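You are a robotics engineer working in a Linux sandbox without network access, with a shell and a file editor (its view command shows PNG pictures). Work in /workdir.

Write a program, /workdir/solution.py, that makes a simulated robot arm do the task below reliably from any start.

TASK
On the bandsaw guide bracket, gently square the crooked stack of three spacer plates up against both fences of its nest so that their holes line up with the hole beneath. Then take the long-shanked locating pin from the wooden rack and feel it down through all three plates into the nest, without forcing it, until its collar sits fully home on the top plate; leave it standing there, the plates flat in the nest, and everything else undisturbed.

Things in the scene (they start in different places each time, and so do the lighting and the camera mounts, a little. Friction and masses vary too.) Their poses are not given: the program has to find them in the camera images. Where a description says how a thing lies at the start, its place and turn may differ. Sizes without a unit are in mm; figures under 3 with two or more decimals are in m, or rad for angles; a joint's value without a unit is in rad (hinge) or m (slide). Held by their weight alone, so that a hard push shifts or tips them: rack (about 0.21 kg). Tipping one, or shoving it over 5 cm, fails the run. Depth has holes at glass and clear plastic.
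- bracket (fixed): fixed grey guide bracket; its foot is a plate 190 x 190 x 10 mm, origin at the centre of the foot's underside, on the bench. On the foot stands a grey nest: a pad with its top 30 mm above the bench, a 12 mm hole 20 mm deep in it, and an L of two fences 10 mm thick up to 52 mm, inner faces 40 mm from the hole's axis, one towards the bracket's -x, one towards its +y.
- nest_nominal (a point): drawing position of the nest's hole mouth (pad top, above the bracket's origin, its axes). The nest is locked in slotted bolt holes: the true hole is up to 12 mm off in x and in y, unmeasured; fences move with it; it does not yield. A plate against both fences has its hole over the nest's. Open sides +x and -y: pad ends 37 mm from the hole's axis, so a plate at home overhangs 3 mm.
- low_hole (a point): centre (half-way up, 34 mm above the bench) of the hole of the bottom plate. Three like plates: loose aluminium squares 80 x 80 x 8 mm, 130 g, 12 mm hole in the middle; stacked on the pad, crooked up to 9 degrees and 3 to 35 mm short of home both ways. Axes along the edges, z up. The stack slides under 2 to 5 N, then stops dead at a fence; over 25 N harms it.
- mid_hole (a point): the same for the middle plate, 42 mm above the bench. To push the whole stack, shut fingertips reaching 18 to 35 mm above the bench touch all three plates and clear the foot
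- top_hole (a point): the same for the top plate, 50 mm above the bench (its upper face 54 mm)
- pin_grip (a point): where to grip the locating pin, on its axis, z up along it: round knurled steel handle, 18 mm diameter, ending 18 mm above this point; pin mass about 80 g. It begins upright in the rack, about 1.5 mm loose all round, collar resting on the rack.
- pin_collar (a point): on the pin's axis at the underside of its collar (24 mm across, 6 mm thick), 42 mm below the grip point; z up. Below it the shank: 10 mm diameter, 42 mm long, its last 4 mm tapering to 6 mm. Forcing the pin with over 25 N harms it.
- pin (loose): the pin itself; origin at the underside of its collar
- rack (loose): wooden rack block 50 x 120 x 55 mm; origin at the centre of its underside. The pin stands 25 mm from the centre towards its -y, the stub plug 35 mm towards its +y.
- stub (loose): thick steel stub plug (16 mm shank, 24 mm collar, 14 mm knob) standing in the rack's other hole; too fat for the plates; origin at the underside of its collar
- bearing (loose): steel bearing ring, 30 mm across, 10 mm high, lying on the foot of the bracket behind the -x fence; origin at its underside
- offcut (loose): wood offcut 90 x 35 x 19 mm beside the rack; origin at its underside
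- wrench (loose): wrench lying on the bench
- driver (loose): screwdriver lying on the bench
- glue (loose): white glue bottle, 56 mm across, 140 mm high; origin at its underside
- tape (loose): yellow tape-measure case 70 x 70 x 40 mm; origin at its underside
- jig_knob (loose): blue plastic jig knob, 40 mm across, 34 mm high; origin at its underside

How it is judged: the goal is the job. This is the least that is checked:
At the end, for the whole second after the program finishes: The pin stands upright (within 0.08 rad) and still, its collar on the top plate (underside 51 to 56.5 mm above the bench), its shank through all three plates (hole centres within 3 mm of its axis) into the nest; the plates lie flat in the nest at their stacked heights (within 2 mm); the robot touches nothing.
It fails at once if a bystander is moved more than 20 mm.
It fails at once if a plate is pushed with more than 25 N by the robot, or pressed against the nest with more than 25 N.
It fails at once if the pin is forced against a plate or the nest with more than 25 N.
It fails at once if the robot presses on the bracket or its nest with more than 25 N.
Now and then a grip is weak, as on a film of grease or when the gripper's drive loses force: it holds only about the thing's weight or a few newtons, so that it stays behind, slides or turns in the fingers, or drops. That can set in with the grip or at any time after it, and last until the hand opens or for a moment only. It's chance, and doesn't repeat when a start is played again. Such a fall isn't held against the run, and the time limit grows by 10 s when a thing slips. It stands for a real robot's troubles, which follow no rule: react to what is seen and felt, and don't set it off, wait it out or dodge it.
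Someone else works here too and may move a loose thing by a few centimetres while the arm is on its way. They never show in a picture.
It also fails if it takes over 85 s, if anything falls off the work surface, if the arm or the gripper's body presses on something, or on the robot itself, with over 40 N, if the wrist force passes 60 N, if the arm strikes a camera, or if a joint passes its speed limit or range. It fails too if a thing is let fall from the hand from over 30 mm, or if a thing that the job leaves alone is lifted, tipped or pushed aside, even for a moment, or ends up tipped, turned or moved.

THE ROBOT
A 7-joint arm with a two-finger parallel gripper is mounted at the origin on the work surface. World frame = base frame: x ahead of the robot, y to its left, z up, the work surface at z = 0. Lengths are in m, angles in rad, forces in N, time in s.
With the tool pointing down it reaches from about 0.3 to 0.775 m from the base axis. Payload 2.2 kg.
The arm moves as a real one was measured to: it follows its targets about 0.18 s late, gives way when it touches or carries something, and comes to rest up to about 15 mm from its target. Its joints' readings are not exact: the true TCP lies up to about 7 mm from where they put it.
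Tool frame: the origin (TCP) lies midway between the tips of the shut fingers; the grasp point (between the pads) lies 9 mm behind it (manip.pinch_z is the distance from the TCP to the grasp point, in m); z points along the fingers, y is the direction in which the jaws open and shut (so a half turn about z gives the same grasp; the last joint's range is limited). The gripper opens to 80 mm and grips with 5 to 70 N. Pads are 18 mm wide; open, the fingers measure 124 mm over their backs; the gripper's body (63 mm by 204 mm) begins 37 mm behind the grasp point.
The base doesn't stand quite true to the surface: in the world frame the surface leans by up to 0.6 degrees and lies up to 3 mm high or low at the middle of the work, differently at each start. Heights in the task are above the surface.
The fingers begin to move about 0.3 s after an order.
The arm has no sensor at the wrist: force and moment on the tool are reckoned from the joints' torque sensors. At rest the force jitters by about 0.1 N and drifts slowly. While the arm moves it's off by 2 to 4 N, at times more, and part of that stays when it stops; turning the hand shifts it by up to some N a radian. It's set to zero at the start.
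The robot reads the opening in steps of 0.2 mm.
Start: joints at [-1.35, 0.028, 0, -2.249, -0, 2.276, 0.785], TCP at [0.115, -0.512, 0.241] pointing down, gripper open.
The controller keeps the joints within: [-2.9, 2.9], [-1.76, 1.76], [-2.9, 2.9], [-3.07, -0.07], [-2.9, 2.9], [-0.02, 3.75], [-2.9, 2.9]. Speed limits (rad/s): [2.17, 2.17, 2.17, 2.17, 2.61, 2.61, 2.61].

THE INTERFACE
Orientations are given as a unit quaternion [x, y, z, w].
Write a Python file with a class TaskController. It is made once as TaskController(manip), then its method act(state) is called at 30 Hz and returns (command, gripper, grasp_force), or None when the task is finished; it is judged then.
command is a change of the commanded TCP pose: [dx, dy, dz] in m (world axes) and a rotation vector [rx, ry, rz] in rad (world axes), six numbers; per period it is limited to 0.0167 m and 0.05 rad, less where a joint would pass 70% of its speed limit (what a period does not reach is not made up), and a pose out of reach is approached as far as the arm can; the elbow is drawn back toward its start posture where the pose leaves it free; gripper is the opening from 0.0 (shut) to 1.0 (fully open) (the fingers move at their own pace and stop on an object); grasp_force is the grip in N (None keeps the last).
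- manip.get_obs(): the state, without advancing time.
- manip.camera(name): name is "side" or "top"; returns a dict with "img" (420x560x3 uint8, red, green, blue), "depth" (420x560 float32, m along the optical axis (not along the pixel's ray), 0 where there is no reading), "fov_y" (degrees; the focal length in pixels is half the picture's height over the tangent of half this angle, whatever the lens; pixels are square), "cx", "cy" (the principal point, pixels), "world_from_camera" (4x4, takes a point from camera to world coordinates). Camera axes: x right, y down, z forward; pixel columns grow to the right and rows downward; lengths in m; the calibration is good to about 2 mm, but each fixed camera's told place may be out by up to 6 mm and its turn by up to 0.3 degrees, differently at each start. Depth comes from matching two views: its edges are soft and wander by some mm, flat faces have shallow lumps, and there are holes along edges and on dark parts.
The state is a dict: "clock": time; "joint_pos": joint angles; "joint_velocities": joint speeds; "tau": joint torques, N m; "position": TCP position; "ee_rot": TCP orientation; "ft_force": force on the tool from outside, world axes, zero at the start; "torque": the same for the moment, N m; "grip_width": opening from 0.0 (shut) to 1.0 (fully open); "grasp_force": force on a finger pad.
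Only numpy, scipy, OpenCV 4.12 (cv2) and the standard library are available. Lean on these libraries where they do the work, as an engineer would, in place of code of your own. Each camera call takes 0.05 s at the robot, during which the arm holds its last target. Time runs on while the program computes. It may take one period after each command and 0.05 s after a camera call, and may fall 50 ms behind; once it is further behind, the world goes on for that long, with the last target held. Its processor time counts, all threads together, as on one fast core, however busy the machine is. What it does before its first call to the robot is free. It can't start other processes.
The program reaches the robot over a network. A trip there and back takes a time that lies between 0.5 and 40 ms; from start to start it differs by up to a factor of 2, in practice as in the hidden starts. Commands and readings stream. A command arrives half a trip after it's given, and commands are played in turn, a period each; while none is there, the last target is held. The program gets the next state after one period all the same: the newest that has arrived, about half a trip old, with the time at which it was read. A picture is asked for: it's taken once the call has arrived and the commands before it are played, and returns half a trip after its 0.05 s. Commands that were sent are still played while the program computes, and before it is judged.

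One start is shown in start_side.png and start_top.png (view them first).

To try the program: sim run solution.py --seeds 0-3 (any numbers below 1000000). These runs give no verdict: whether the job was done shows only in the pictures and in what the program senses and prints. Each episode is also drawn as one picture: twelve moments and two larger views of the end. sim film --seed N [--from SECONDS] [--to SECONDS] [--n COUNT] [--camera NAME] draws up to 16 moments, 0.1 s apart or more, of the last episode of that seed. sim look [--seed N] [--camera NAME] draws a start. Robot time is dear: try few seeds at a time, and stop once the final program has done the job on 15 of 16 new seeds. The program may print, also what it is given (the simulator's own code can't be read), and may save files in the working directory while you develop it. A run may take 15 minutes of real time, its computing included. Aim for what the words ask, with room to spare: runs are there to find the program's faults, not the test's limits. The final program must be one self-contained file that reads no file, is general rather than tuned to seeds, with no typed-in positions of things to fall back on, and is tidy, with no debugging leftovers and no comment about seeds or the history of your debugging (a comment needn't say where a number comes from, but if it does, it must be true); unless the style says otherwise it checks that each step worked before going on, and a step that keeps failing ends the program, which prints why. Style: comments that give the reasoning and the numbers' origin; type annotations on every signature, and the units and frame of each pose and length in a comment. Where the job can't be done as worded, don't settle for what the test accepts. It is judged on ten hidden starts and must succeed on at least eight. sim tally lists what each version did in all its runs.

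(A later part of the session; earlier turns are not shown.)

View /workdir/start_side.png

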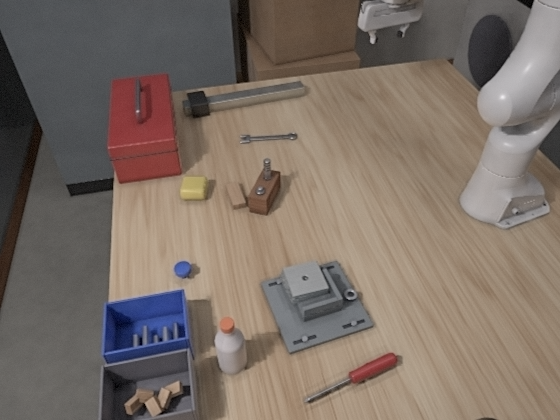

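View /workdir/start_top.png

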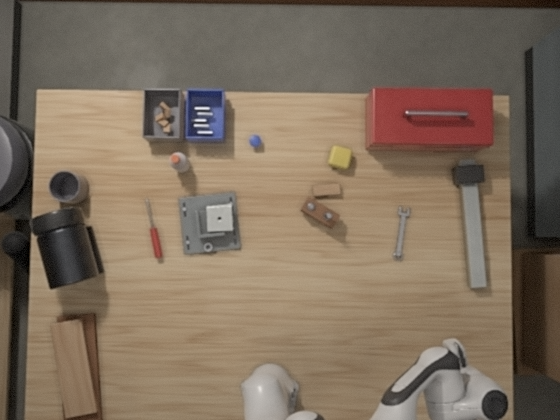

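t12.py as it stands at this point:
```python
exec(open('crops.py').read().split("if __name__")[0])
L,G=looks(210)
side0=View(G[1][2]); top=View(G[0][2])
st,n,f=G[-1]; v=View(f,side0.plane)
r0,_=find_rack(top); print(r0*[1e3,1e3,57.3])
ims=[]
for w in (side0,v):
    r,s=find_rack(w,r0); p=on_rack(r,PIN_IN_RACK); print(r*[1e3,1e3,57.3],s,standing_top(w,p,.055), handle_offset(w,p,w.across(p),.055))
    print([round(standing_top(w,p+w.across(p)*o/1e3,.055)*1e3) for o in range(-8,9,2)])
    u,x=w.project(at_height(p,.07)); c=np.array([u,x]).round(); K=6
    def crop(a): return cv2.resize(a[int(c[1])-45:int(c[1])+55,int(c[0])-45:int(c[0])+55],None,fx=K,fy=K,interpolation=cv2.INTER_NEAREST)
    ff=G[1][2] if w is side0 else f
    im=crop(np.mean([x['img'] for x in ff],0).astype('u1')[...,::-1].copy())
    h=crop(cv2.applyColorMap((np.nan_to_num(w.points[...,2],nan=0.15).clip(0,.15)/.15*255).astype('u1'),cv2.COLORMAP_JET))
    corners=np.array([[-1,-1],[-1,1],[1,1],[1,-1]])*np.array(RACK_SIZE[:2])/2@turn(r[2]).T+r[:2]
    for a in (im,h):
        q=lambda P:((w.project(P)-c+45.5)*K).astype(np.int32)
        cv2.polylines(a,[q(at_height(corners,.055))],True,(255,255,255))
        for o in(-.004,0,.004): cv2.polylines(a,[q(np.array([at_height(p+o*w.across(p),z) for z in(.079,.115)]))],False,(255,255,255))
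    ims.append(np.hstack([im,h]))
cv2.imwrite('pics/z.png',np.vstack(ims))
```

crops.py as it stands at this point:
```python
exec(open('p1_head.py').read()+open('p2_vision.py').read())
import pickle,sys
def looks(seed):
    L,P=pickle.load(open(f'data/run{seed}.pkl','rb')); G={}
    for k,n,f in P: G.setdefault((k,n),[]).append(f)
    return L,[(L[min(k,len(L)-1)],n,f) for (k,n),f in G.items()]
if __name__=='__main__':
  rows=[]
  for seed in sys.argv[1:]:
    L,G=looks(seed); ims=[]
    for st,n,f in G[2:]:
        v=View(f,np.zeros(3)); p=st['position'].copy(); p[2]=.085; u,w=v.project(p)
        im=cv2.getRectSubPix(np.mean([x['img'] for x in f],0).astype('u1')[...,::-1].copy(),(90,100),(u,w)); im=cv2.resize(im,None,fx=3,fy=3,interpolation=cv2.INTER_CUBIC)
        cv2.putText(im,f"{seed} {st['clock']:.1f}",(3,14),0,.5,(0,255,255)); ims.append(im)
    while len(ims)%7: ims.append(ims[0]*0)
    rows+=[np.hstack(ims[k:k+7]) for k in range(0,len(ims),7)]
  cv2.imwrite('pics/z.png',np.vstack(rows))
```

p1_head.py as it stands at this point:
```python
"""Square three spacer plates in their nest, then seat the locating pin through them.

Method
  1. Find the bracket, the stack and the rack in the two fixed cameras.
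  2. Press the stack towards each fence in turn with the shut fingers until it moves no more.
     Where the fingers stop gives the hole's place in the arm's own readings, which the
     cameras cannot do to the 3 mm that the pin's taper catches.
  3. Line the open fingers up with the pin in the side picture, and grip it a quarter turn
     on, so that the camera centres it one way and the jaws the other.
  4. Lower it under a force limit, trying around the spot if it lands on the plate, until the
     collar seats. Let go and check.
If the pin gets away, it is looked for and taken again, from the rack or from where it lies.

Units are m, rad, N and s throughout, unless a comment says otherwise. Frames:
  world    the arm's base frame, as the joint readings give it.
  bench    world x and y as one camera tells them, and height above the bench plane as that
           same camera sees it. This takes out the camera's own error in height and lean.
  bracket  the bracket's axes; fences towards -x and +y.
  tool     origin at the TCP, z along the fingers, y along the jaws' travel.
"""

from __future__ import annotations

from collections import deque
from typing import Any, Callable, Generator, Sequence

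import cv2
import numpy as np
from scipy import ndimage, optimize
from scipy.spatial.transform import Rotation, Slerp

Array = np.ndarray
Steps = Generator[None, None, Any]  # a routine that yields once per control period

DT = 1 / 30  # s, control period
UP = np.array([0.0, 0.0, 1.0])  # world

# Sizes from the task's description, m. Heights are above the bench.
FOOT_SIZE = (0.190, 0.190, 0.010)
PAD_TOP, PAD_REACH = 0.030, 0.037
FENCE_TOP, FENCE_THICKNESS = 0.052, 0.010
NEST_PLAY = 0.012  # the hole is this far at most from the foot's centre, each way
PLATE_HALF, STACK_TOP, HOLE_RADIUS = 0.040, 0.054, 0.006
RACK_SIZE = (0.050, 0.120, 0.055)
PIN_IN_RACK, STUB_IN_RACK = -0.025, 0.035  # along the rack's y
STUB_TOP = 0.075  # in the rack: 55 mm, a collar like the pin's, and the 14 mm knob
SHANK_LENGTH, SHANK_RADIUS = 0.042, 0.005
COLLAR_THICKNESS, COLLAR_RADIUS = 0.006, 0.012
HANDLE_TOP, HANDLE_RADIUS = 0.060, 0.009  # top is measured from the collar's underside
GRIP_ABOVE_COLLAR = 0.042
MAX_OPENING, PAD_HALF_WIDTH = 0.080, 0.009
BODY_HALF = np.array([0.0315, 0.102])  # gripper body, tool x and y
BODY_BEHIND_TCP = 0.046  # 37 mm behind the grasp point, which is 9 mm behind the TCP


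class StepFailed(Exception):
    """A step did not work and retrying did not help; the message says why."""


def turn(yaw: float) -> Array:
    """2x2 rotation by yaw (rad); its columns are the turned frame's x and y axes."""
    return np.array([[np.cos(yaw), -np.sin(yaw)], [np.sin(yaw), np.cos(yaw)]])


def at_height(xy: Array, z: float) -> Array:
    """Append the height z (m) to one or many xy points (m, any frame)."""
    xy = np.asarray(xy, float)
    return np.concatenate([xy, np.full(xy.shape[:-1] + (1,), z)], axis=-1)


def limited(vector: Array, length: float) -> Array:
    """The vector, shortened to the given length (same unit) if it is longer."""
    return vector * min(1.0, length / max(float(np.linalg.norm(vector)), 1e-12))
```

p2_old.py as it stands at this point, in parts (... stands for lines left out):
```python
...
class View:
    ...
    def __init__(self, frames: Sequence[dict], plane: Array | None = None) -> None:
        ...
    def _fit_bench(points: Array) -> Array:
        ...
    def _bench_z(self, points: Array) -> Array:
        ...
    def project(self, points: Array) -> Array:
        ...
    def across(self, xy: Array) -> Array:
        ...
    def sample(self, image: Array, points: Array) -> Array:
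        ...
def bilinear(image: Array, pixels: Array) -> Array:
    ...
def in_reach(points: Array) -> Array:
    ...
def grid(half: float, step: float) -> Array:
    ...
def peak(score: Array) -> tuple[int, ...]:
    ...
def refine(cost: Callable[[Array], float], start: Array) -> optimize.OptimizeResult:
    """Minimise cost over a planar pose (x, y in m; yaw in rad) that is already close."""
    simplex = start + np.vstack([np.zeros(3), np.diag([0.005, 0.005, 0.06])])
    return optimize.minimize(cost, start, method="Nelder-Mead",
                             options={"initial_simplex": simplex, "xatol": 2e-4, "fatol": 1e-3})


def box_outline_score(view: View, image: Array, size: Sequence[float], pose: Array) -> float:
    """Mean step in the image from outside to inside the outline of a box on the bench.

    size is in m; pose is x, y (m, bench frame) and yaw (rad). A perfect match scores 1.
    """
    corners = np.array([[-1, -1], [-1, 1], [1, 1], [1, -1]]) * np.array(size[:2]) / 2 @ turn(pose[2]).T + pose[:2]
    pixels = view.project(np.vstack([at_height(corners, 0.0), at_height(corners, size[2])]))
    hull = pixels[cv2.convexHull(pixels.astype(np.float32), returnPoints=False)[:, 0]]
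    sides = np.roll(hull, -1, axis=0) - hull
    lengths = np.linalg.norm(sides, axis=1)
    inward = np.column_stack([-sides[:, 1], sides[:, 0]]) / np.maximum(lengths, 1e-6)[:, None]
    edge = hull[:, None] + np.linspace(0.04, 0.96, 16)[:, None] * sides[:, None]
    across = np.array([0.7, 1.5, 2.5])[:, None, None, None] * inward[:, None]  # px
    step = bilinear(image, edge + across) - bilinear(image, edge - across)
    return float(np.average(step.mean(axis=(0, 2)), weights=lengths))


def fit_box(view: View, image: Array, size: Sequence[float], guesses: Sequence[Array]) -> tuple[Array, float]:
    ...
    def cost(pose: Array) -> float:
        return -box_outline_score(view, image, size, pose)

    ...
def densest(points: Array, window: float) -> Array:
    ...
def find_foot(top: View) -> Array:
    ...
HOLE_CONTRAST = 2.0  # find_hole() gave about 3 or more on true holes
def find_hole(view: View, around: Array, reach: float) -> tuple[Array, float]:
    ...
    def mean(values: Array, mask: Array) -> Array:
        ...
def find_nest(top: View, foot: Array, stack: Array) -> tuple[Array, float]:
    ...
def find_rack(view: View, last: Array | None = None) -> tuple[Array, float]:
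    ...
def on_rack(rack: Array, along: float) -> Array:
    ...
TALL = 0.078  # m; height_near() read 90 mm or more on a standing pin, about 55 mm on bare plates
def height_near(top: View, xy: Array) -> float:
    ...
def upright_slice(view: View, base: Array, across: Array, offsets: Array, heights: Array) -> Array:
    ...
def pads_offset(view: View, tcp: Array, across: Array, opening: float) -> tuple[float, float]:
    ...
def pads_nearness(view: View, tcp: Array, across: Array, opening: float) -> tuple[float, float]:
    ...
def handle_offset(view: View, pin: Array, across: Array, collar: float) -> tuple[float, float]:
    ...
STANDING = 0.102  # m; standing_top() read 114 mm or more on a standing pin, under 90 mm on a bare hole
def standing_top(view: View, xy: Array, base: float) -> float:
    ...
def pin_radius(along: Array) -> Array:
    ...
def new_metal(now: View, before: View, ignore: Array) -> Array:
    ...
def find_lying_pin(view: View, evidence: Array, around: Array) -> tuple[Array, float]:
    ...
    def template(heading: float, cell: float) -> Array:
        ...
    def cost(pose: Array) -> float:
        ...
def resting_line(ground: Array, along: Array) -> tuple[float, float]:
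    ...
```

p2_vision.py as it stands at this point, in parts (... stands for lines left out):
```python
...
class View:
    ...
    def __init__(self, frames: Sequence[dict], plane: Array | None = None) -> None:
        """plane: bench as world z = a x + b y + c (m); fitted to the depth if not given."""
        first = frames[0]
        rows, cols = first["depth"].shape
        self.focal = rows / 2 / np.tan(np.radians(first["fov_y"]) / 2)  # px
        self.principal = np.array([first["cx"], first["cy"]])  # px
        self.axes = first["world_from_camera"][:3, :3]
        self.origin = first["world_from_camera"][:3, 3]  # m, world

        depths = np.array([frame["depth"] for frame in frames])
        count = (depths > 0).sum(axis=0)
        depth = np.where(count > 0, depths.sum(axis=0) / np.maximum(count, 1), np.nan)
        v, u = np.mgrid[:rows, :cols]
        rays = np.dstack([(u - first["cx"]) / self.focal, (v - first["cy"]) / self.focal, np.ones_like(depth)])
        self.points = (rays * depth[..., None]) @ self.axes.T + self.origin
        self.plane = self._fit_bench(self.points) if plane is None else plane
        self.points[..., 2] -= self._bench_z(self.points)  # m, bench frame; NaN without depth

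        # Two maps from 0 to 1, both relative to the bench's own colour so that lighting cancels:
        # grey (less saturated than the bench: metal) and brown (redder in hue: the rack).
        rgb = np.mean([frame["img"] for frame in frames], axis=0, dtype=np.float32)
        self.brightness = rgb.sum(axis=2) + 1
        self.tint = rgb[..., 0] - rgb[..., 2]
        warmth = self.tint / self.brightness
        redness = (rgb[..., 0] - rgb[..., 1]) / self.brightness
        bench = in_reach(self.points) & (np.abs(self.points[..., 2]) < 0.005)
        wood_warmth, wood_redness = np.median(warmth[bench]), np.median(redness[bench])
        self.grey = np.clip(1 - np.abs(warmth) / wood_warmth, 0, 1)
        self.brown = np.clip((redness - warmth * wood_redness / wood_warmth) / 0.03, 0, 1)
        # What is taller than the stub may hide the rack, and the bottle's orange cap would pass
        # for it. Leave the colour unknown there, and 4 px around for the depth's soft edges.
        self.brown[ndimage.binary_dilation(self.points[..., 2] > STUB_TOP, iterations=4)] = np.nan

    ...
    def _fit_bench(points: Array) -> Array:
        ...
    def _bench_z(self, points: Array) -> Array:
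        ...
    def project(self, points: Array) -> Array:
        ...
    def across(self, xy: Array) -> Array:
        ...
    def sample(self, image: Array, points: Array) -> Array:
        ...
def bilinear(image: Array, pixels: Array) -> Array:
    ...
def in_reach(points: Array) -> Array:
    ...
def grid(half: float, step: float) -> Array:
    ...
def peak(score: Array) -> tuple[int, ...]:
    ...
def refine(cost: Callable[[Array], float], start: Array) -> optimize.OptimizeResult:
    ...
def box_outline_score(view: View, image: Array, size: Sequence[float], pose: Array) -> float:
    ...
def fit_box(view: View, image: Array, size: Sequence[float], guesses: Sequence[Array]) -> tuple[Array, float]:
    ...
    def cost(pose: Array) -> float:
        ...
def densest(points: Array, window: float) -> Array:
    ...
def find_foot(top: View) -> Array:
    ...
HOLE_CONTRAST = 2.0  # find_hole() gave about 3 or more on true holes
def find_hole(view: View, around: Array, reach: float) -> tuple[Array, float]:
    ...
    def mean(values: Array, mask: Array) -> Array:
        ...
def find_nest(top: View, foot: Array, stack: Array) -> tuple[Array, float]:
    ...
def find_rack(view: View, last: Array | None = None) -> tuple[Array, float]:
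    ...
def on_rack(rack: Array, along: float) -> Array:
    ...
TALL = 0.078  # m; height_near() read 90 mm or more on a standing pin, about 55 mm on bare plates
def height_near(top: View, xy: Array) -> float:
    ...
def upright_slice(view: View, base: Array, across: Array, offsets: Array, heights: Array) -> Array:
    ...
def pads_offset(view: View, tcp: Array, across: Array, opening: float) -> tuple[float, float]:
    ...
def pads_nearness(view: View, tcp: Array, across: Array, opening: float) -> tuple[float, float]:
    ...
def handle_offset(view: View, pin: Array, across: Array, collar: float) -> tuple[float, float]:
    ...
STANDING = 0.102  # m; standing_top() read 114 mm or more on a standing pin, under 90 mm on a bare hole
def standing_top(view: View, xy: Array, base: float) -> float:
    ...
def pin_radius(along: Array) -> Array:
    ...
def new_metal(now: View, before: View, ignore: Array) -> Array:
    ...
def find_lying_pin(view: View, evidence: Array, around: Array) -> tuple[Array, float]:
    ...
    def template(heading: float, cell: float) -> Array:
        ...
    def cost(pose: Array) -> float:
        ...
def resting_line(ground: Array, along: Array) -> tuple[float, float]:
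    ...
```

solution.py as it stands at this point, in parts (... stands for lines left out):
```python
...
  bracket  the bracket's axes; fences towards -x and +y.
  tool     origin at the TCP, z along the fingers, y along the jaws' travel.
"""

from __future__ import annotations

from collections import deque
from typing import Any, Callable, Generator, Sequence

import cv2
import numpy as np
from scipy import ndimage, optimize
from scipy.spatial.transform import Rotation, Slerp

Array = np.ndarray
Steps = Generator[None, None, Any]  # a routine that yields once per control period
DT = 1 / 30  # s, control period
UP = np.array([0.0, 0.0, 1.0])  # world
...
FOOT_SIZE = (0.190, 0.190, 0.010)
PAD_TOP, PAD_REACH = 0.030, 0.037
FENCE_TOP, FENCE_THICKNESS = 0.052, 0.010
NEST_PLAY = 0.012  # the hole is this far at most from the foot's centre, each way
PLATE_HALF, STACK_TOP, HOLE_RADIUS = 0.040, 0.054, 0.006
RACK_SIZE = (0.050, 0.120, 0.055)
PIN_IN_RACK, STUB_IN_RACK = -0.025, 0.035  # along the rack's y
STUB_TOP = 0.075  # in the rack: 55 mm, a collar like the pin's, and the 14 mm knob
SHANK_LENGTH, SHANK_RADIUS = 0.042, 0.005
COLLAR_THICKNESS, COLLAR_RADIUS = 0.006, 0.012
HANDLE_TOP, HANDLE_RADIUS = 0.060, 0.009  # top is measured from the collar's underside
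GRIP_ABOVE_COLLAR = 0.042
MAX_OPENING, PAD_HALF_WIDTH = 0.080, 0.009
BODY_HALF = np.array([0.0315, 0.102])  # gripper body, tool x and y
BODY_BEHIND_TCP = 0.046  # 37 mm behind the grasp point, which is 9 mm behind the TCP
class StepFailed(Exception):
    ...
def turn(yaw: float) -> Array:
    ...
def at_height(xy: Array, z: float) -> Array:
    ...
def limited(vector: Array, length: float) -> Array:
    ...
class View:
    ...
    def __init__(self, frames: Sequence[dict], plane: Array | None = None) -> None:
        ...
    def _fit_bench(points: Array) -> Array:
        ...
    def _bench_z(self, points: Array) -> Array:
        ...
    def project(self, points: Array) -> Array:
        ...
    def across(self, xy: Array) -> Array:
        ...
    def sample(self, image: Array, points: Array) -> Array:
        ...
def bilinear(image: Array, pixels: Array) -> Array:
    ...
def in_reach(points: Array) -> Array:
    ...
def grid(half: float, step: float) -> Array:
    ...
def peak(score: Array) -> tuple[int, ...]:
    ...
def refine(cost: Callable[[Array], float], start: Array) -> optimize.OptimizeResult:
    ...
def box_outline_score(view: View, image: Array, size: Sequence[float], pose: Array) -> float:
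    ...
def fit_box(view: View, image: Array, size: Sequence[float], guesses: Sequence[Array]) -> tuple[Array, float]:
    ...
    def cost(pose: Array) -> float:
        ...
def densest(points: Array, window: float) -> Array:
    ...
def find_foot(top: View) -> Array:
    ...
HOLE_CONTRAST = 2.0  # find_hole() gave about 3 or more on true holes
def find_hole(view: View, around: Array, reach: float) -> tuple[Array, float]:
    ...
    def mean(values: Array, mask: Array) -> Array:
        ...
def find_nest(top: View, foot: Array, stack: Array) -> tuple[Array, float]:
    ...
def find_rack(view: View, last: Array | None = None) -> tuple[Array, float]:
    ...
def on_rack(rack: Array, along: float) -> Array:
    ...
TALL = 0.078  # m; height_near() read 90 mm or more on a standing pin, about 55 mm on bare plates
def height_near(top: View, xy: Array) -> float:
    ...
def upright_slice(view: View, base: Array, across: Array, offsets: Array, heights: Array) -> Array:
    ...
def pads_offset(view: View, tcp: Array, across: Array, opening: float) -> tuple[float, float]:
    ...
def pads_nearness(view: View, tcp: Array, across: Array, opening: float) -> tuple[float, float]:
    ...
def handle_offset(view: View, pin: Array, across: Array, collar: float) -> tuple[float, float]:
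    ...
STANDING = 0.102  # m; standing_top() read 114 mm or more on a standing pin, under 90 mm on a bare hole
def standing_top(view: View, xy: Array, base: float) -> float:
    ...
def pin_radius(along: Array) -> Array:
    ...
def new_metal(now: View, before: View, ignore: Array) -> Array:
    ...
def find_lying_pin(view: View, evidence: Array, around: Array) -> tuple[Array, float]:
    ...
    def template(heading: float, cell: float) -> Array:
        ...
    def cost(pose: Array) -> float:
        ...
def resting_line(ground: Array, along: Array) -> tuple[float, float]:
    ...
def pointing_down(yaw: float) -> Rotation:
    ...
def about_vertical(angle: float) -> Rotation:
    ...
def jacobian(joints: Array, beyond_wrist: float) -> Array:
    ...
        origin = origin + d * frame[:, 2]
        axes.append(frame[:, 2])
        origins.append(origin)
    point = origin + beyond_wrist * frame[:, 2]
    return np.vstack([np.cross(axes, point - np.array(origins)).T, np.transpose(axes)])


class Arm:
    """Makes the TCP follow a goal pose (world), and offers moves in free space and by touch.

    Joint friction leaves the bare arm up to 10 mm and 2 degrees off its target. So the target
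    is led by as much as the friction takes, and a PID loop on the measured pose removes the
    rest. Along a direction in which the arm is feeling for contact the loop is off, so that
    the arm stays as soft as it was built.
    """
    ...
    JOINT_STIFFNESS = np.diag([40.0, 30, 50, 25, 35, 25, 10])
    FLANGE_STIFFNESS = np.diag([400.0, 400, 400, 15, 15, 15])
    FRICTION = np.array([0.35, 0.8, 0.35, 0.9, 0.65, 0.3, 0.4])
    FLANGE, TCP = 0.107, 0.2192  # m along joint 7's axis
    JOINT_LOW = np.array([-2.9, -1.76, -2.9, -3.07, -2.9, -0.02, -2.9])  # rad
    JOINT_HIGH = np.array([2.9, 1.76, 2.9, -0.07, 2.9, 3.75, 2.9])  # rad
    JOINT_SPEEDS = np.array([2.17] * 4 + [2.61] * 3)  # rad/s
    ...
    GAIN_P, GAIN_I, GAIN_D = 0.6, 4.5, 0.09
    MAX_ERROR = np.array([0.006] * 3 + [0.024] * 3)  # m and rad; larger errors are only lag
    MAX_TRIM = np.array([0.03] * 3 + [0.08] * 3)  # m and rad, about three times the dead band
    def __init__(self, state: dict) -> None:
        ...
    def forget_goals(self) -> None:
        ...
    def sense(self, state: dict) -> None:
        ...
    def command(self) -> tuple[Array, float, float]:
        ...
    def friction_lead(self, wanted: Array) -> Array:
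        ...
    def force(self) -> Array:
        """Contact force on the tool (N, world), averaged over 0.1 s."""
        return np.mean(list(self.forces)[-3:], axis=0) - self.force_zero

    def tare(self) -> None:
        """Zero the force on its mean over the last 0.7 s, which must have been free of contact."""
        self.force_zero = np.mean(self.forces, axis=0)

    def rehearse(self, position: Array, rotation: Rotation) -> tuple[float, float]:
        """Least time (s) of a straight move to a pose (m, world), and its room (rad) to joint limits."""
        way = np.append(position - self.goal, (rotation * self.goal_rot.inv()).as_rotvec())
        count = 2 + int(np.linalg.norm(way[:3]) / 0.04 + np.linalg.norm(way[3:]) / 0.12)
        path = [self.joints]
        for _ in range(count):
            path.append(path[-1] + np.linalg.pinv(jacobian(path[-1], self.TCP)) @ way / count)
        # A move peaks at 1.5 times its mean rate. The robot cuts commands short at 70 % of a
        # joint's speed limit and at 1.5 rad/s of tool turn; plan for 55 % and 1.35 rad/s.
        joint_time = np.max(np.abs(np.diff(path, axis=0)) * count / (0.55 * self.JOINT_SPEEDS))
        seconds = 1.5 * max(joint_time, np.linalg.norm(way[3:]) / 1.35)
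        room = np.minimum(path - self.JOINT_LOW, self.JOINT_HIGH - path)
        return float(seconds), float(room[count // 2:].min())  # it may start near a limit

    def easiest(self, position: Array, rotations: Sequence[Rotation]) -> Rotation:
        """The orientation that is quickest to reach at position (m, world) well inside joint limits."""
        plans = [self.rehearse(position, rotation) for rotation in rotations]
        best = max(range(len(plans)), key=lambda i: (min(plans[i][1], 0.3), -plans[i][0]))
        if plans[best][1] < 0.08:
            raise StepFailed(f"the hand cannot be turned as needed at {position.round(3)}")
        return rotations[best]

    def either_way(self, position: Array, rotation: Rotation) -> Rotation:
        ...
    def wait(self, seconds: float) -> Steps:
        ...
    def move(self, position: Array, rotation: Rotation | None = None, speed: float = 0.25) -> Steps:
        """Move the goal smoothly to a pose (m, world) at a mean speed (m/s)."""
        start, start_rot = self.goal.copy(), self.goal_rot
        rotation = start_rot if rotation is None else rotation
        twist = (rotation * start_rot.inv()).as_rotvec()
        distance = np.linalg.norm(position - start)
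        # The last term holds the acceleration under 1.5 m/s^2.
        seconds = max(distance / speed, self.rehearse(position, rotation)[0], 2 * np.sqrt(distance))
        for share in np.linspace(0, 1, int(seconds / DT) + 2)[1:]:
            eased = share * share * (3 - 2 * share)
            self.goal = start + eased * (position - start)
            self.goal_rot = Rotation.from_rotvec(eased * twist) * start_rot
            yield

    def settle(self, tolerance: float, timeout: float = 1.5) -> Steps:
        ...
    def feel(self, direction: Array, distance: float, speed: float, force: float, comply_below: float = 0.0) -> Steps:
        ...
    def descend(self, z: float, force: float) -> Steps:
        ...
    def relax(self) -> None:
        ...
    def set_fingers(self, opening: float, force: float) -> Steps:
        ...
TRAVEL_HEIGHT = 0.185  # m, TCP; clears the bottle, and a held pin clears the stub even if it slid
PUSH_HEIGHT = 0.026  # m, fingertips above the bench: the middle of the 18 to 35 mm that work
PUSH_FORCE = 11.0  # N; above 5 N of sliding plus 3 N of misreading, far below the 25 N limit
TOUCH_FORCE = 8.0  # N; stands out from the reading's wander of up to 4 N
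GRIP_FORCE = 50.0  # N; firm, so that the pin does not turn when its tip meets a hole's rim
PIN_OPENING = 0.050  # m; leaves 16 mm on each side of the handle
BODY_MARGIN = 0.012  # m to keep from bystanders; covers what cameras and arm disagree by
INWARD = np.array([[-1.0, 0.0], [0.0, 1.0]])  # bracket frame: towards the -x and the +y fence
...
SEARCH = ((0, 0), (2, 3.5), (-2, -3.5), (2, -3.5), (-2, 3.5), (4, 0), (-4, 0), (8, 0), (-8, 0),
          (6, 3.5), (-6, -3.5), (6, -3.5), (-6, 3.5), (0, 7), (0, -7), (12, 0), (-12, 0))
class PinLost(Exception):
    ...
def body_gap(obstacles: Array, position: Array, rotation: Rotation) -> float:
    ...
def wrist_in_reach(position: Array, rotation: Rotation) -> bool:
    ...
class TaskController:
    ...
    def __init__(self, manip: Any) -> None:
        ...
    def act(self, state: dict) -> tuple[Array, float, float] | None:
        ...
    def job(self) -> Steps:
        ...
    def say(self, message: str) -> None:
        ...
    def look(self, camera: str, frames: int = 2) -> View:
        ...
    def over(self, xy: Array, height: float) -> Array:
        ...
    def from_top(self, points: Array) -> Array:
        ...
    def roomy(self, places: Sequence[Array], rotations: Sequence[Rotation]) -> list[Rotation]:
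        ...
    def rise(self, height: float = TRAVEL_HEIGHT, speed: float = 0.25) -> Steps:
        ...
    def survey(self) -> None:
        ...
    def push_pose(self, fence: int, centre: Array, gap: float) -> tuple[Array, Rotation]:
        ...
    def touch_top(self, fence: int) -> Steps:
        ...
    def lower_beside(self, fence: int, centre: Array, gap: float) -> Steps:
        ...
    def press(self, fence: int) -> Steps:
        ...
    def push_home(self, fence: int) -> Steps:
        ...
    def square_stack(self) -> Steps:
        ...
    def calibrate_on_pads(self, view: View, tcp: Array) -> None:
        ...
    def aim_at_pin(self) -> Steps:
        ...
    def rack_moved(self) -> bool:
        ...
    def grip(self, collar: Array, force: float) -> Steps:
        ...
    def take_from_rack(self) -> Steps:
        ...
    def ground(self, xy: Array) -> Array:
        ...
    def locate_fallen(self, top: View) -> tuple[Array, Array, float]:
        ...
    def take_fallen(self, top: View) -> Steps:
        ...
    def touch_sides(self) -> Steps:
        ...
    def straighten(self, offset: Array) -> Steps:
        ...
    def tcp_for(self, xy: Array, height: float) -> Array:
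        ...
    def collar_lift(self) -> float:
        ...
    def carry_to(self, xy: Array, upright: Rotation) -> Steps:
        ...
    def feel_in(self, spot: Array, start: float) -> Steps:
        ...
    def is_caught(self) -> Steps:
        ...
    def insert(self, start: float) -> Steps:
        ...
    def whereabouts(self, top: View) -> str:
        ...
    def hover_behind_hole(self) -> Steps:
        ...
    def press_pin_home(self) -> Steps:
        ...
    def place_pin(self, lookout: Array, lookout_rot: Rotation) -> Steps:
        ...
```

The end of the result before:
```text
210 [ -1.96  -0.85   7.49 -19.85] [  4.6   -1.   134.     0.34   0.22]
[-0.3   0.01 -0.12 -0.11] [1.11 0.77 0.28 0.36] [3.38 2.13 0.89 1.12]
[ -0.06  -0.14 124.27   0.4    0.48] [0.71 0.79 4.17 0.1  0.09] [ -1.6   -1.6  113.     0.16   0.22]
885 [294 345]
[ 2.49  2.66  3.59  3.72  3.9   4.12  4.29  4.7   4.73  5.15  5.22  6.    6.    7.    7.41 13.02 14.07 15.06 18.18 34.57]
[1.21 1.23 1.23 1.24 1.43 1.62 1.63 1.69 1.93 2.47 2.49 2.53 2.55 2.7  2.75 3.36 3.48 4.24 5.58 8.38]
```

```bash
cd /workdir && cat > t15.py <<'P'
def load(f):
    d={}; exec(open('p1_head.py').read()+open(f).read(),d); return d
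O,N=load('p2_old.py'),load('p2_vision.py')
exec(open('crops.py').read().split("if __name__")[0])
def moved(M,v,rack):
    try: pose,score=M['find_rack'](v,rack)
    except M['StepFailed']: return '-'
    stayed=M['box_outline_score'](v,v.brown,RACK_SIZE,rack); d=np.linalg.norm(pose[:2]-rack[:2])
    return 'M' if d>.008 and score>1.5*stayed+.03 else '.'
for s in (3,4,6,7,10,11,12,13,16,20,21,22,23,24,25,26,126,139):
    L,G=looks(s); pl=View(G[1][2]).plane; r0,_=find_rack(View(G[0][2]))
    out=[]
    for M in (O,N):
        r,_=M['find_rack'](M['View'](G[1][2]),r0); o=''
        for st,n,f in G[2:]:
            if n=='side' and np.linalg.norm(st['position'][:2]-r[:2])<.06:
                v=M['View'](f,pl)
                if len(f)==3: o+=' %4.1f'%(np.linalg.norm(M['find_rack'](v,r)[0][:2]-r[:2])*1e3)
                else: o+=' '+moved(M,v,r)+'|'+''.join(moved(M,v,r+np.r_[d,0]) for d in([.025,0],[-.025,0],[0,.025],[0,-.025]))
        out.append(o)
    print(s,out[0],'\n  ',out[1])
P
python3 t15.py; python3 t12.py
```

View /workdir/pics/z.png

```text
3   0.5  0.7 .|MM.. .|MM.M 
     0.4  0.4 .|MM.M .|MM..
4   0.3  0.5 .|MMMM .|MMMM 
     0.5  0.6 .|MMMM .|MMMM
6   0.2  0.2 .|MMMM .|MMMM 
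     0.2  0.3 .|MM.M .|MMMM
7   0.2  0.1 .|MMMM .|MMMM 
     0.2  0.3 .|MMMM .|MMMM
10   0.2  0.5 .|MMMM .|MM.M 
     0.5  0.2 .|MMMM .|MM.M
11   0.4  0.5 .|MMMM .|MMMM 
     1.0  0.6 .|MMMM .|MMMM
12   0.2  0.2 .|MMMM .|MMMM 
     0.3  0.3 .|MMMM .|MMMM
13   0.8  0.3 .|MMMM .|MMMM 
     1.4  0.9 .|MMMM .|MMMM
16   0.2  0.2 .|MMMM .|MMMM 
     0.5  0.5 .|MMMM .|MM..
20   0.2  0.1 .|MMMM .|MMMM  3.8  3.7 .|MMMM .|MMMM 
     0.1  0.1 .|MMMM .|MMMM  3.9  3.8 .|MMMM .|MMMM
21   0.4  0.3 .|MMMM .|MMMM 
     0.3  0.2 .|MMMM .|MMMM
22   0.2  0.3 .|MMMM .|MMMM 
     0.6  0.4 .|MMMM .|MMMM
23   0.1  1.1 .|MMMM .|MMMM 
     0.1  0.2 .|MMMM .|MMMM
24   0.5  0.2 .|MMMM .|MMMM 
     0.5  0.5 .|MMMM .|MMMM
25   0.7  0.2 .|MMMM .|MM.. 
     0.8  1.3 .|MM.. .|MM.M
26   0.3  0.1 .|MMMM  0.4  0.7 .|MMMM .|MMMM 
     0.5  0.1 .|MMMM  0.3  0.5 .|MMMM .|MMMM
126   0.2  0.4 .|MMMM .|MMMM 
     1.0  1.1 .|MMMM .|MMMM
139   0.2  0.1 .|MMMM .|MMMM 
     1.8  0.3 .|MMMM .|MMMM
[619.1720201  250.81211451  20.06479008]
[622.37167768 265.60075591  22.04272459] 0.21991031168643843 0.13400000000000006 (-0.0010000000000000087, 0.12644094228744507)
[134, 134, 134, 134, 134, 134, 134, 134, 130]
[622.42853843 265.82803312  22.17835449] 0.22601478051525595 0.13400000000000006 (-0.001400000000000008, 0.12683174014091492)
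[134, 134, 134, 134, 134, 134, 134, 131, 120]
```

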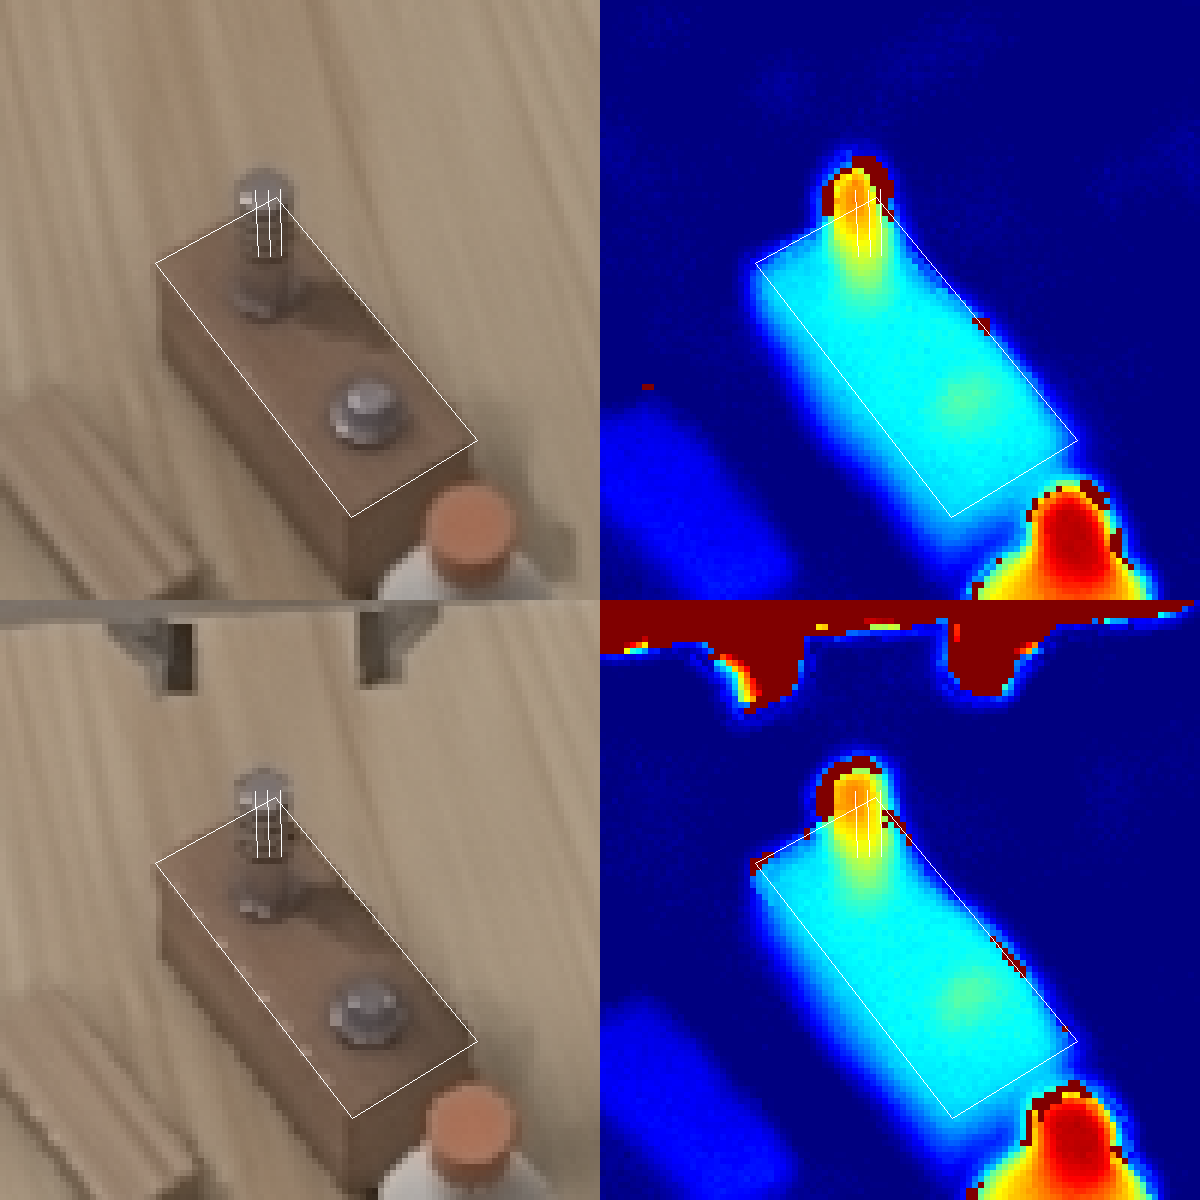

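```bash
cd /workdir && python3 - <<'P'
def rep(f,a,b):
    s=open(f).read(); assert s.count(a)==1,(f,a); open(f,'w').write(s.replace(a,b))
rep('p2_vision.py','''        # What is taller than the stub may hide the rack, and the bottle's orange cap would pass
        # for it. Leave the colour unknown there, and 4 px around for the depth's soft edges.
        self.brown[ndimage.binary_dilation(self.points[..., 2] > STUB_TOP, iterations=4)] = np.nan
''','''        # Things taller than the pin (bottle, hand) may hide the rack, and the bottle's orange cap
        # would pass for it. Leave brown unknown on them, and 4 px around for the depth's soft edges.
        height = self.points[..., 2]
        screens = ndimage.binary_propagation(height > RACK_SIZE[2] + HANDLE_TOP + 0.006, mask=height > STUB_TOP)
        self.brown[ndimage.binary_dilation(screens, iterations=4)] = np.nan
''')
P
python3 t14.py; python3 t15.py; python3 - <<'P'
exec(open('/workdir/crops.py').read().split("if __name__")[0])
import time
L,G=looks(210); t=time.process_time(); View(G[-1][2]); print(time.process_time()-t)
P
```

```text
210 [  0.     0.     7.87 -21.06] [  4.6   -0.4  132.     0.41   0.25]
[ 0.    0.   -0.01 -0.  ] [0.   0.   0.03 0.02] [0.   0.   0.23 0.15]
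[ -0.06  -0.06 124.38   0.46   0.53] [0.71 0.71 4.1  0.11 0.1 ] [ -1.6   -1.6  113.     0.17   0.23]
885 [294 345]
[ 2.31  2.56  2.62  3.42  3.56  3.79  4.51  4.63  4.63  4.85  5.53  6.03  6.05  6.44  7.34 13.04 13.35 14.96 18.03 34.63]
[0.68 0.76 0.82 0.85 0.89 0.96 0.99 0.99 1.02 1.1  1.15 1.24 1.3  1.61 1.61 1.75 2.08 2.32 2.4  2.42]
3   0.5  0.7 .|MM.. .|MM.M 
     0.5  0.7 .|MM.M .|MM..
4   0.3  0.5 .|MMMM .|MMMM 
     0.3  0.5 .|MMMM .|MMMM
6   0.2  0.2 .|MMMM .|MMMM 
     0.2  0.2 .|MM.M .|MMMM
7   0.2  0.1 .|MMMM .|MMMM 
     0.2  0.1 .|MMMM .|MMMM
10   0.2  0.5 .|MMMM .|MM.M 
     0.2  0.5 .|MMMM .|MMMM
11   0.4  0.5 .|MMMM .|MMMM 
     0.4  0.5 .|MMMM .|MMMM
12   0.2  0.2 .|MMMM .|MMMM 
     0.2  0.2 .|MMMM .|MMMM
13   0.8  0.3 .|MMMM .|MMMM 
     0.8  0.3 .|MMMM .|MMMM
16   0.2  0.2 .|MMMM .|MMMM 
     0.2  0.2 .|MMMM .|MM..
20   0.2  0.1 .|MMMM .|MMMM  3.8  3.7 .|MMMM .|MMMM 
     0.2  0.1 .|MMMM .|MMMM  3.8  3.7 .|MMMM .|MMMM
21   0.4  0.3 .|MMMM .|MMMM 
     0.4  0.3 .|MMMM .|MMMM
22   0.2  0.3 .|MMMM .|MMMM 
     0.2  0.3 .|MMMM .|MMMM
23   0.1  1.1 .|MMMM .|MMMM 
     0.1  1.1 .|MMMM .|MMMM
24   0.5  0.2 .|MMMM .|MMMM 
     0.5  0.2 .|MMMM .|MMMM
25   0.7  0.2 .|MMMM .|MM.. 
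     0.7  0.2 .|MM.. .|MM.M
26   0.3  0.1 .|MMMM  0.4  0.7 .|MMMM .|MMMM 
     0.3  0.1 .|MMMM  0.4  0.7 .|MMMM .|MMMM
126   0.2  0.4 .|MMMM .|MMMM 
     0.2  0.4 .|MMMM .|MMMM
139   0.2  0.1 .|MMMM .|MMMM 
     0.2  0.1 .|MMMM .|MMMM
0.03335285999999993
```

```bash
cd /workdir && cat p1_head.py p2_vision.py p3_arm.py p4_task.py | grep -v DBG > solution.py; awk 'length>120{print FNR}' solution.py; sim run solution.py --seeds 210,400-403 | grep -v "printed:" | sed 's/(forces smoothed.*limit)//'; sim tally | tail -1
```

```text
seed 210: ran (67.33 s, 0.17 s of it while the program computed)
  peaks : {'wrist_N': 9.46, 'joint_speed': 0.53}
      0.0 s  nest at [ 0.375 -0.263], turned 5 deg; stack [35. 17.] mm short
     27.0 s  stack squared; hole felt at [ 0.3869 -0.2642]
     36.3 s  the pin slipped out of the fingers
     42.1 s  the pin is in the rack
     65.9 s  done: the pin is home
seed 400: ran (48.33 s, 0.16 s of it while the program computed)
  peaks : {'wrist_N': 10.82, 'joint_speed': 0.5}
      0.0 s  nest at [ 0.622 -0.102], turned -5 deg; stack [13. 33.] mm short
     27.4 s  stack squared; hole felt at [ 0.6267 -0.1084]
     46.9 s  done: the pin is home
seed 401: ran (67.14 s, 0.16 s of it while the program computed)
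  peaks : {'wrist_N': 10.18, 'joint_speed': 0.55}
      0.0 s  nest at [0.54  0.179], turned 17 deg; stack [26. 36.] mm short
     33.0 s  stack squared; hole felt at [0.5461 0.1737]
     41.9 s  the pin slipped out of the fingers
     44.8 s  the pin is in the rack
     65.7 s  done: the pin is home
seed 402: ran (52.08 s, 0.17 s of it while the program computed)
  peaks : {'wrist_N': 10.43, 'joint_speed': 0.53}
      0.0 s  nest at [ 0.622 -0.258], turned -9 deg; stack [23. 17.] mm short
     29.6 s  stack squared; hole felt at [ 0.6331 -0.2674]
     50.6 s  done: the pin is home
seed 403: ran (49.96 s, 0.17 s of it while the program computed)
  peaks : {'wrist_N': 10.5, 'joint_speed': 0.52}
      0.0 s  nest at [ 0.506 -0.075], turned 18 deg; stack [29. 24.] mm short
     28.2 s  stack squared; hole felt at [ 0.5178 -0.0768]
     48.5 s  done: the pin is home
seed 210 drawn, picture: /workdir/pics/film_163_210.png
seed 400 drawn, picture: /workdir/pics/film_163_400.png
seed 401 drawn, picture: /workdir/pics/film_163_401.png
seed 402 drawn, picture: /workdir/pics/film_163_402.png
seed 403 drawn, picture: /workdir/pics/film_163_403.png
5 run
version 21, solution.py as it stands: 5 runs, on seeds 210,400-403; peak wrist force 11 N, highest fall 0 mm, largest shift of a thing to be left alone 0 mm
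```

```bash
cd /workdir && sim run solution.py --seeds 404-409 | grep -v "printed:" | sed 's/(forces smoothed.*limit)//'; sim tally | tail -1
```

```text
seed 404: ran (49.62 s, 0.19 s of it while the program computed)
  peaks : {'wrist_N': 10.51, 'joint_speed': 0.5}
      0.0 s  nest at [0.615 0.193], turned 3 deg; stack [18. 35.] mm short
     28.3 s  stack squared; hole felt at [0.6226 0.1879]
     48.2 s  done: the pin is home
seed 405: ran (54.24 s, 0.17 s of it while the program computed)
  peaks : {'wrist_N': 9.77, 'joint_speed': 0.52}
      0.0 s  nest at [ 0.444 -0.155], turned 18 deg; stack [12. 27.] mm short
     26.9 s  stack squared; hole felt at [ 0.4494 -0.1541]
     52.9 s  done: the pin is home
seed 406: ran (48.76 s, 0.2 s of it while the program computed)
  peaks : {'wrist_N': 9.87, 'joint_speed': 0.5}
      0.0 s  nest at [0.571 0.164], turned -1 deg; stack [14. 13.] mm short
     27.1 s  stack squared; hole felt at [0.5749 0.1596]
     47.3 s  done: the pin is home
seed 407: ran (49.33 s, 0.2 s of it while the program computed)
  peaks : {'wrist_N': 9.99, 'joint_speed': 0.53}
      0.0 s  nest at [0.505 0.123], turned -0 deg; stack [20. 18.] mm short
     27.8 s  stack squared; hole felt at [0.5052 0.1177]
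     47.9 s  done: the pin is home
seed 408: ran (52.36 s, 0.17 s of it while the program computed)
  peaks : {'wrist_N': 10.6, 'joint_speed': 0.5}
      0.0 s  nest at [0.615 0.265], turned -22 deg; stack [20. 14.] mm short
     28.8 s  stack squared; hole felt at [0.6236 0.2607]
     50.9 s  done: the pin is home
seed 409: ran (1.91 s, 0.16 s of it while the program computed)
  peaks : {'wrist_N': 0.08, 'joint_speed': 0.0}
      0.0 s  nest at [0.53  0.229], turned 17 deg; stack [23. 23.] mm short
      0.0 s  giving up: the hand cannot be turned as needed at [0.536 0.225 0.186]
seed 404 drawn, picture: /workdir/pics/film_169_404.png
seed 405 drawn, picture: /workdir/pics/film_169_405.png
seed 406 drawn, picture: /workdir/pics/film_169_406.png
seed 407 drawn, picture: /workdir/pics/film_169_407.png
seed 408 drawn, picture: /workdir/pics/film_169_408.png
seed 409 drawn, picture: /workdir/pics/film_169_409.png
6 run
version 21, solution.py as it stands: 11 runs, on seeds 210,400-409; peak wrist force 11 N, highest fall 0 mm, largest shift of a thing to be left alone 2 mm
```

```bash
cd /workdir && cat > t16.py <<'P'
import pickle
exec(open('solution.py').read())
np.set_printoptions(precision=2,suppress=True,linewidth=160)
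L,_=pickle.load(open('data/run210.pkl','rb')); a=Arm(L[0]); print(a.joints,a.rotation.as_euler('xyz'))
def path(position,rotation):
    way=np.append(position-a.goal,(rotation*a.goal_rot.inv()).as_rotvec()); n=2+int(np.linalg.norm(way[:3])/.04+np.linalg.norm(way[3:])/.12); q=a.joints
    for _ in range(n): q=q+np.linalg.pinv(jacobian(q,a.TCP))@way/n
    return way[5],q
p=np.array([.536,.225,.186])
for yaw in (10,14,17,20,25,100,107):
  for h in (0,180):
    r=pointing_down(np.radians(yaw+h)); print(yaw,h,np.array(a.rehearse(p,r)),*path(p,r))
for s in (20,21,22,23,24,25,26,126,139,3,4,6,7):
    L,_=pickle.load(open(f'data/run{s}.pkl','rb')); Q=np.array([l['joint_pos'] for l in L]); print(s,Q[110],L[110]['position'],Q.min(0)[[3,6]],Q.max(0)[6])
P
python3 t16.py
```

```text
[-1.35  0.03  0.   -2.25 -0.    2.28  0.79] [ 3.14 -0.   -1.35]
10 0 [3.53 0.22] 1.5245378986900322 [-0.4   0.34  0.84 -2.15 -0.36  2.36  1.3 ]
10 180 [ 9.41 -0.86] -1.6170539428198607 [-1.68 -0.47  2.08 -2.14  0.63  2.3   3.76]
14 0 [3.47 0.22] 1.5943510475381901 [-0.39  0.33  0.83 -2.15 -0.35  2.36  1.23]
14 180 [10.46 -0.8 ] -1.5472407941313364 [-1.7  -0.46  2.1  -2.14  0.61  2.3   3.7 ]
17 0 [3.42 0.22] 1.6467109088461978 [-0.38  0.33  0.83 -2.15 -0.35  2.36  1.17]
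17 180 [11.76 -0.75] -1.4948809322986196 [-1.7  -0.45  2.11 -2.15  0.6   2.31  3.65]
20 0 [3.39 0.22] 1.6990707698556906 [-0.38  0.33  0.82 -2.15 -0.34  2.36  1.11]
20 180 [12.86 -0.71] -1.4425210702106768 [-1.71 -0.44  2.12 -2.15  0.59  2.32  3.61]
25 0 [3.34 0.22] 1.7863372041632246 [-0.37  0.33  0.81 -2.15 -0.34  2.36  1.02]
25 180 [14.02 -0.64] -1.3552546328669945 [-1.71 -0.42  2.12 -2.15  0.57  2.33  3.54]
100 0 [3.44 0.23] 3.095333532614415 [-0.23  0.3   0.66 -2.14 -0.25  2.37 -0.36]
100 180 [ 9.17 -0.11] -0.04625802521971504 [-0.57  0.42  1.03 -2.2  -0.52  2.4   3.01]
107 0 [ 4.79 -2.14] -3.0656765774653336 [-1.53 -0.72  1.86 -2.1   0.89  2.14  5.04]
107 180 [8.22 0.03] 0.07591499345378569 [-0.57  0.4   1.02 -2.2  -0.5   2.4   2.87]
20 [-0.56  0.44  0.16 -2.16 -0.15  2.6   2.05] [ 0.52 -0.22  0.08] [-2.9  -2.37] 2.049705631498764
21 [-0.11  0.38  0.47 -1.95 -0.21  2.28  1.66] [0.58 0.2  0.19] [-2.75 -0.13] 2.3453366294049376
22 [-0.52  0.58  0.14 -1.94 -0.14  2.51  1.95] [ 0.58 -0.23  0.07] [-2.37 -2.53] 1.9531348883383979
23 [-0.14  0.26  0.48 -2.13 -0.16  2.36  1.55] [0.54 0.18 0.18] [-2.79 -2.18] 1.5857971212601176
24 [-0.57  0.54  0.14 -2.03 -0.13  2.55  2.01] [ 0.54 -0.25  0.07] [-2.37 -2.14] 2.011387700043804
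25 [-0.05  0.42  0.34 -1.9  -0.19  2.28 -0.3 ] [0.61 0.16 0.18] [-2.71 -0.53] 2.6295075013124602
26 [-0.15  0.55  0.26 -1.98 -0.21  2.5   2.44] [0.61 0.06 0.08] [-2.61 -2.58] 2.4426768210077956
126 [-0.44  0.01  0.56 -2.41 -0.01  2.42  2.14] [0.49 0.06 0.2 ] [-2.75 -2.26] 2.451891719823373
139 [-0.11  0.34  0.49 -2.04 -0.2   2.33  1.66] [0.56 0.21 0.18] [-2.79 -0.07] 2.36750650284043
3 [-0.62  0.21  0.13 -2.61 -0.1   2.82  0.32] [ 0.39 -0.2   0.07] [-2.65 -1.91] 0.7854041828547143
4 [ 0.    0.58  0.35 -1.65 -0.25  2.18  1.57] [0.65 0.19 0.18] [-2.68 -1.75] 1.5787323963634745
6 [-0.09  0.34  0.35 -2.31 -0.22  2.61  1.33] [0.5  0.15 0.09] [-2.81 -0.77] 1.3373950211609913
7 [-0.35  0.57  0.18 -1.97 -0.18  2.53  2.53] [ 0.61 -0.1   0.07] [-2.48 -0.81] 2.5250321157566136
```

```bash
cd /workdir && cp solution.py sol_v21.py && python3 - <<'P'
def rep(f,a,b):
    s=open(f).read(); assert s.count(a)==1,(f,a); open(f,'w').write(s.replace(a,b))
f='p3_arm.py'
rep(f,'''    def rehearse(self, position: Array, rotation: Rotation) -> tuple[float, float]:
        """Least time (s) of a straight move to a pose (m, world), and its room (rad) to joint limits."""
        way = np.append(position - self.goal, (rotation * self.goal_rot.inv()).as_rotvec())
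''','''    def rehearse(self, position: Array, twist: Array) -> Plan:
        """Work out the joints' path for a straight move to position (m, world), turning by twist (rad)."""
        way = np.append(position - self.goal, twist)
''')
rep(f,'''        return float(seconds), float(room[count // 2:].min())  # it may start near a limit
''','''        return Plan(twist, float(seconds), float(room[count // 2:].min()))  # it may start near a limit

    def plan(self, position: Array, rotation: Rotation) -> Plan:
        """The move to a pose (m, world), turning the short way round if the joints allow it."""
        twist = (rotation * self.goal_rot.inv()).as_rotvec()
        short, angle = self.rehearse(position, twist), np.linalg.norm(twist)
        # A swing of the base winds joint 7 up too, so the short way may pass its limit. The long
        # way is safe only about an axis near the vertical, where the fingers keep pointing down.
        if short.room > 0 or abs(twist[2]) < max(0.9 * angle, 0.5):
            return short
        return max(short, self.rehearse(position, twist * (1 - 2 * np.pi / angle)), key=lambda plan: plan.room)
''')
rep(f,'''        plans = [self.rehearse(position, rotation) for rotation in rotations]
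        best = max(range(len(plans)), key=lambda i: (min(plans[i][1], 0.3), -plans[i][0]))
        if plans[best][1] < 0.08:
            raise StepFailed(f"the hand cannot be turned as needed at {position.round(3)}")
        return rotations[best]
''','''        plans = [self.plan(position, rotation) for rotation in rotations]
        most = max(plan.room for plan in plans)
        if most < 0.08:
            raise StepFailed(f"the hand cannot be turned as needed at {position.round(3)}")
        # 0.3 rad allows for the elbow's drift, which the rehearsal leaves out.
        roomy = [i for i, plan in enumerate(plans) if plan.room >= min(0.3, 0.8 * most)]
        return rotations[min(roomy, key=lambda i: plans[i].seconds)]
''')
rep(f,'''        rotation = start_rot if rotation is None else rotation
        twist = (rotation * start_rot.inv()).as_rotvec()
''','''        plan = self.plan(position, start_rot if rotation is None else rotation)
''')
rep(f,'self.rehearse(position, rotation)[0], 2','plan.seconds, 2')
rep(f,'Rotation.from_rotvec(eased * twist) * start_rot','Rotation.from_rotvec(eased * plan.twist) * start_rot')
rep(f,'''class Arm:
''','''class Plan(NamedTuple):
    """A rehearsed move."""

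    twist: Array  # rad, world: the hand's turn as a rotation vector, which may exceed a half turn
    seconds: float  # the least time it may take
    room: float  # rad: the nearest that a joint comes to its limit, negative if beyond


class Arm:
''')
rep('p1_head.py','Generator, Sequence','Generator, NamedTuple, Sequence')
P
cat p1_head.py p2_vision.py p3_arm.py p4_task.py | grep -v DBG > solution.py
cat > t17.py <<'P'
import pickle,sys,time
exec(open(sys.argv[1]).read())
np.set_printoptions(precision=2,suppress=True,linewidth=160)
L,_=pickle.load(open('data/run210.pkl','rb')); q0=np.array(L[0]['joint_pos']); rng=np.random.default_rng(1)
def go(a,p,r,T):
    # kinematic playback with the elbow drawn back; returns least room
    if hasattr(a,'plan'): pl=a.plan(p,r); tw,sec=pl.twist,pl.seconds
    else: tw,sec=(r*a.goal_rot.inv()).as_rotvec(),a.rehearse(p,r)[0]
    way=np.append(p-a.goal,tw); q=a.joints.copy(); n=50; room=9
    for k in range(n+15):
        J=jacobian(q,a.TCP); Ji=np.linalg.pinv(J); N=np.eye(7)-Ji@J; nv=N[:,2]/max(N[2,2],.05)
        q=q+(Ji@way/n if k<n else 0)-nv*q[2]*.04; room=min(room,np.minimum(q-a.JOINT_LOW,a.JOINT_HIGH-q).min())
    a.joints,a.goal,a.goal_rot=q,p,r; T.append((sec,room))
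fails={}; TT=[]
for t in range(300):
    a=Arm(L[0]); p0,r0=a.goal.copy(),a.goal_rot; T=[]
    s=np.r_[rng.uniform(.37,.64),rng.uniform(-.29,.29),.185]; k=np.r_[rng.uniform(.4,.66),rng.uniform(-.29,.27),.185]; yaw=rng.uniform(-.45,.45)+rng.integers(2)*np.pi/2
    sight=np.array([.65,.85])-k[:2]; ry=np.arctan2(sight[1],sight[0])
    seq=[('stack',s,pointing_down(yaw)),('B',s,pointing_down(yaw+np.pi/2)),('A',s,pointing_down(yaw)),('rack',k,pointing_down(ry)),('grip',k,pointing_down(ry+np.pi/2)),('look',p0,r0),('rack2',k,pointing_down(ry))]
    try:
        for n,p,r in seq: go(a,p,a.either_way(p,r),T)
        TT.append(T)
    except StepFailed: fails[n]=fails.get(n,0)+1
TT=np.array(TT); print(fails,'\ntime mean',TT[...,0].mean(0),'max',TT[...,0].max(0),'\nroom min',TT[...,1].min(0))
P
python3 t17.py sol_v21.py & python3 t17.py solution.py > o2.txt; wait; cat o2.txt
```

```text
{'look': 13, 'stack': 24, 'rack2': 20} 
time mean [2.48 1.75 1.75 1.21 1.75 2.38 2.64] max [8.11 1.75 1.75 3.4  1.75 5.41 7.28] 
room min [0.1  0.26 0.26 0.24 0.26 0.16 0.11]
{'look': 11, 'stack': 18, 'rack2': 9} 
time mean [2.4  1.75 1.75 1.22 1.75 2.26 2.78] max [4.73 1.75 1.75 3.53 1.75 5.09 7.37] 
room min [-0.04 -0.01  0.25  0.24  0.26  0.1  -0.37]
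```

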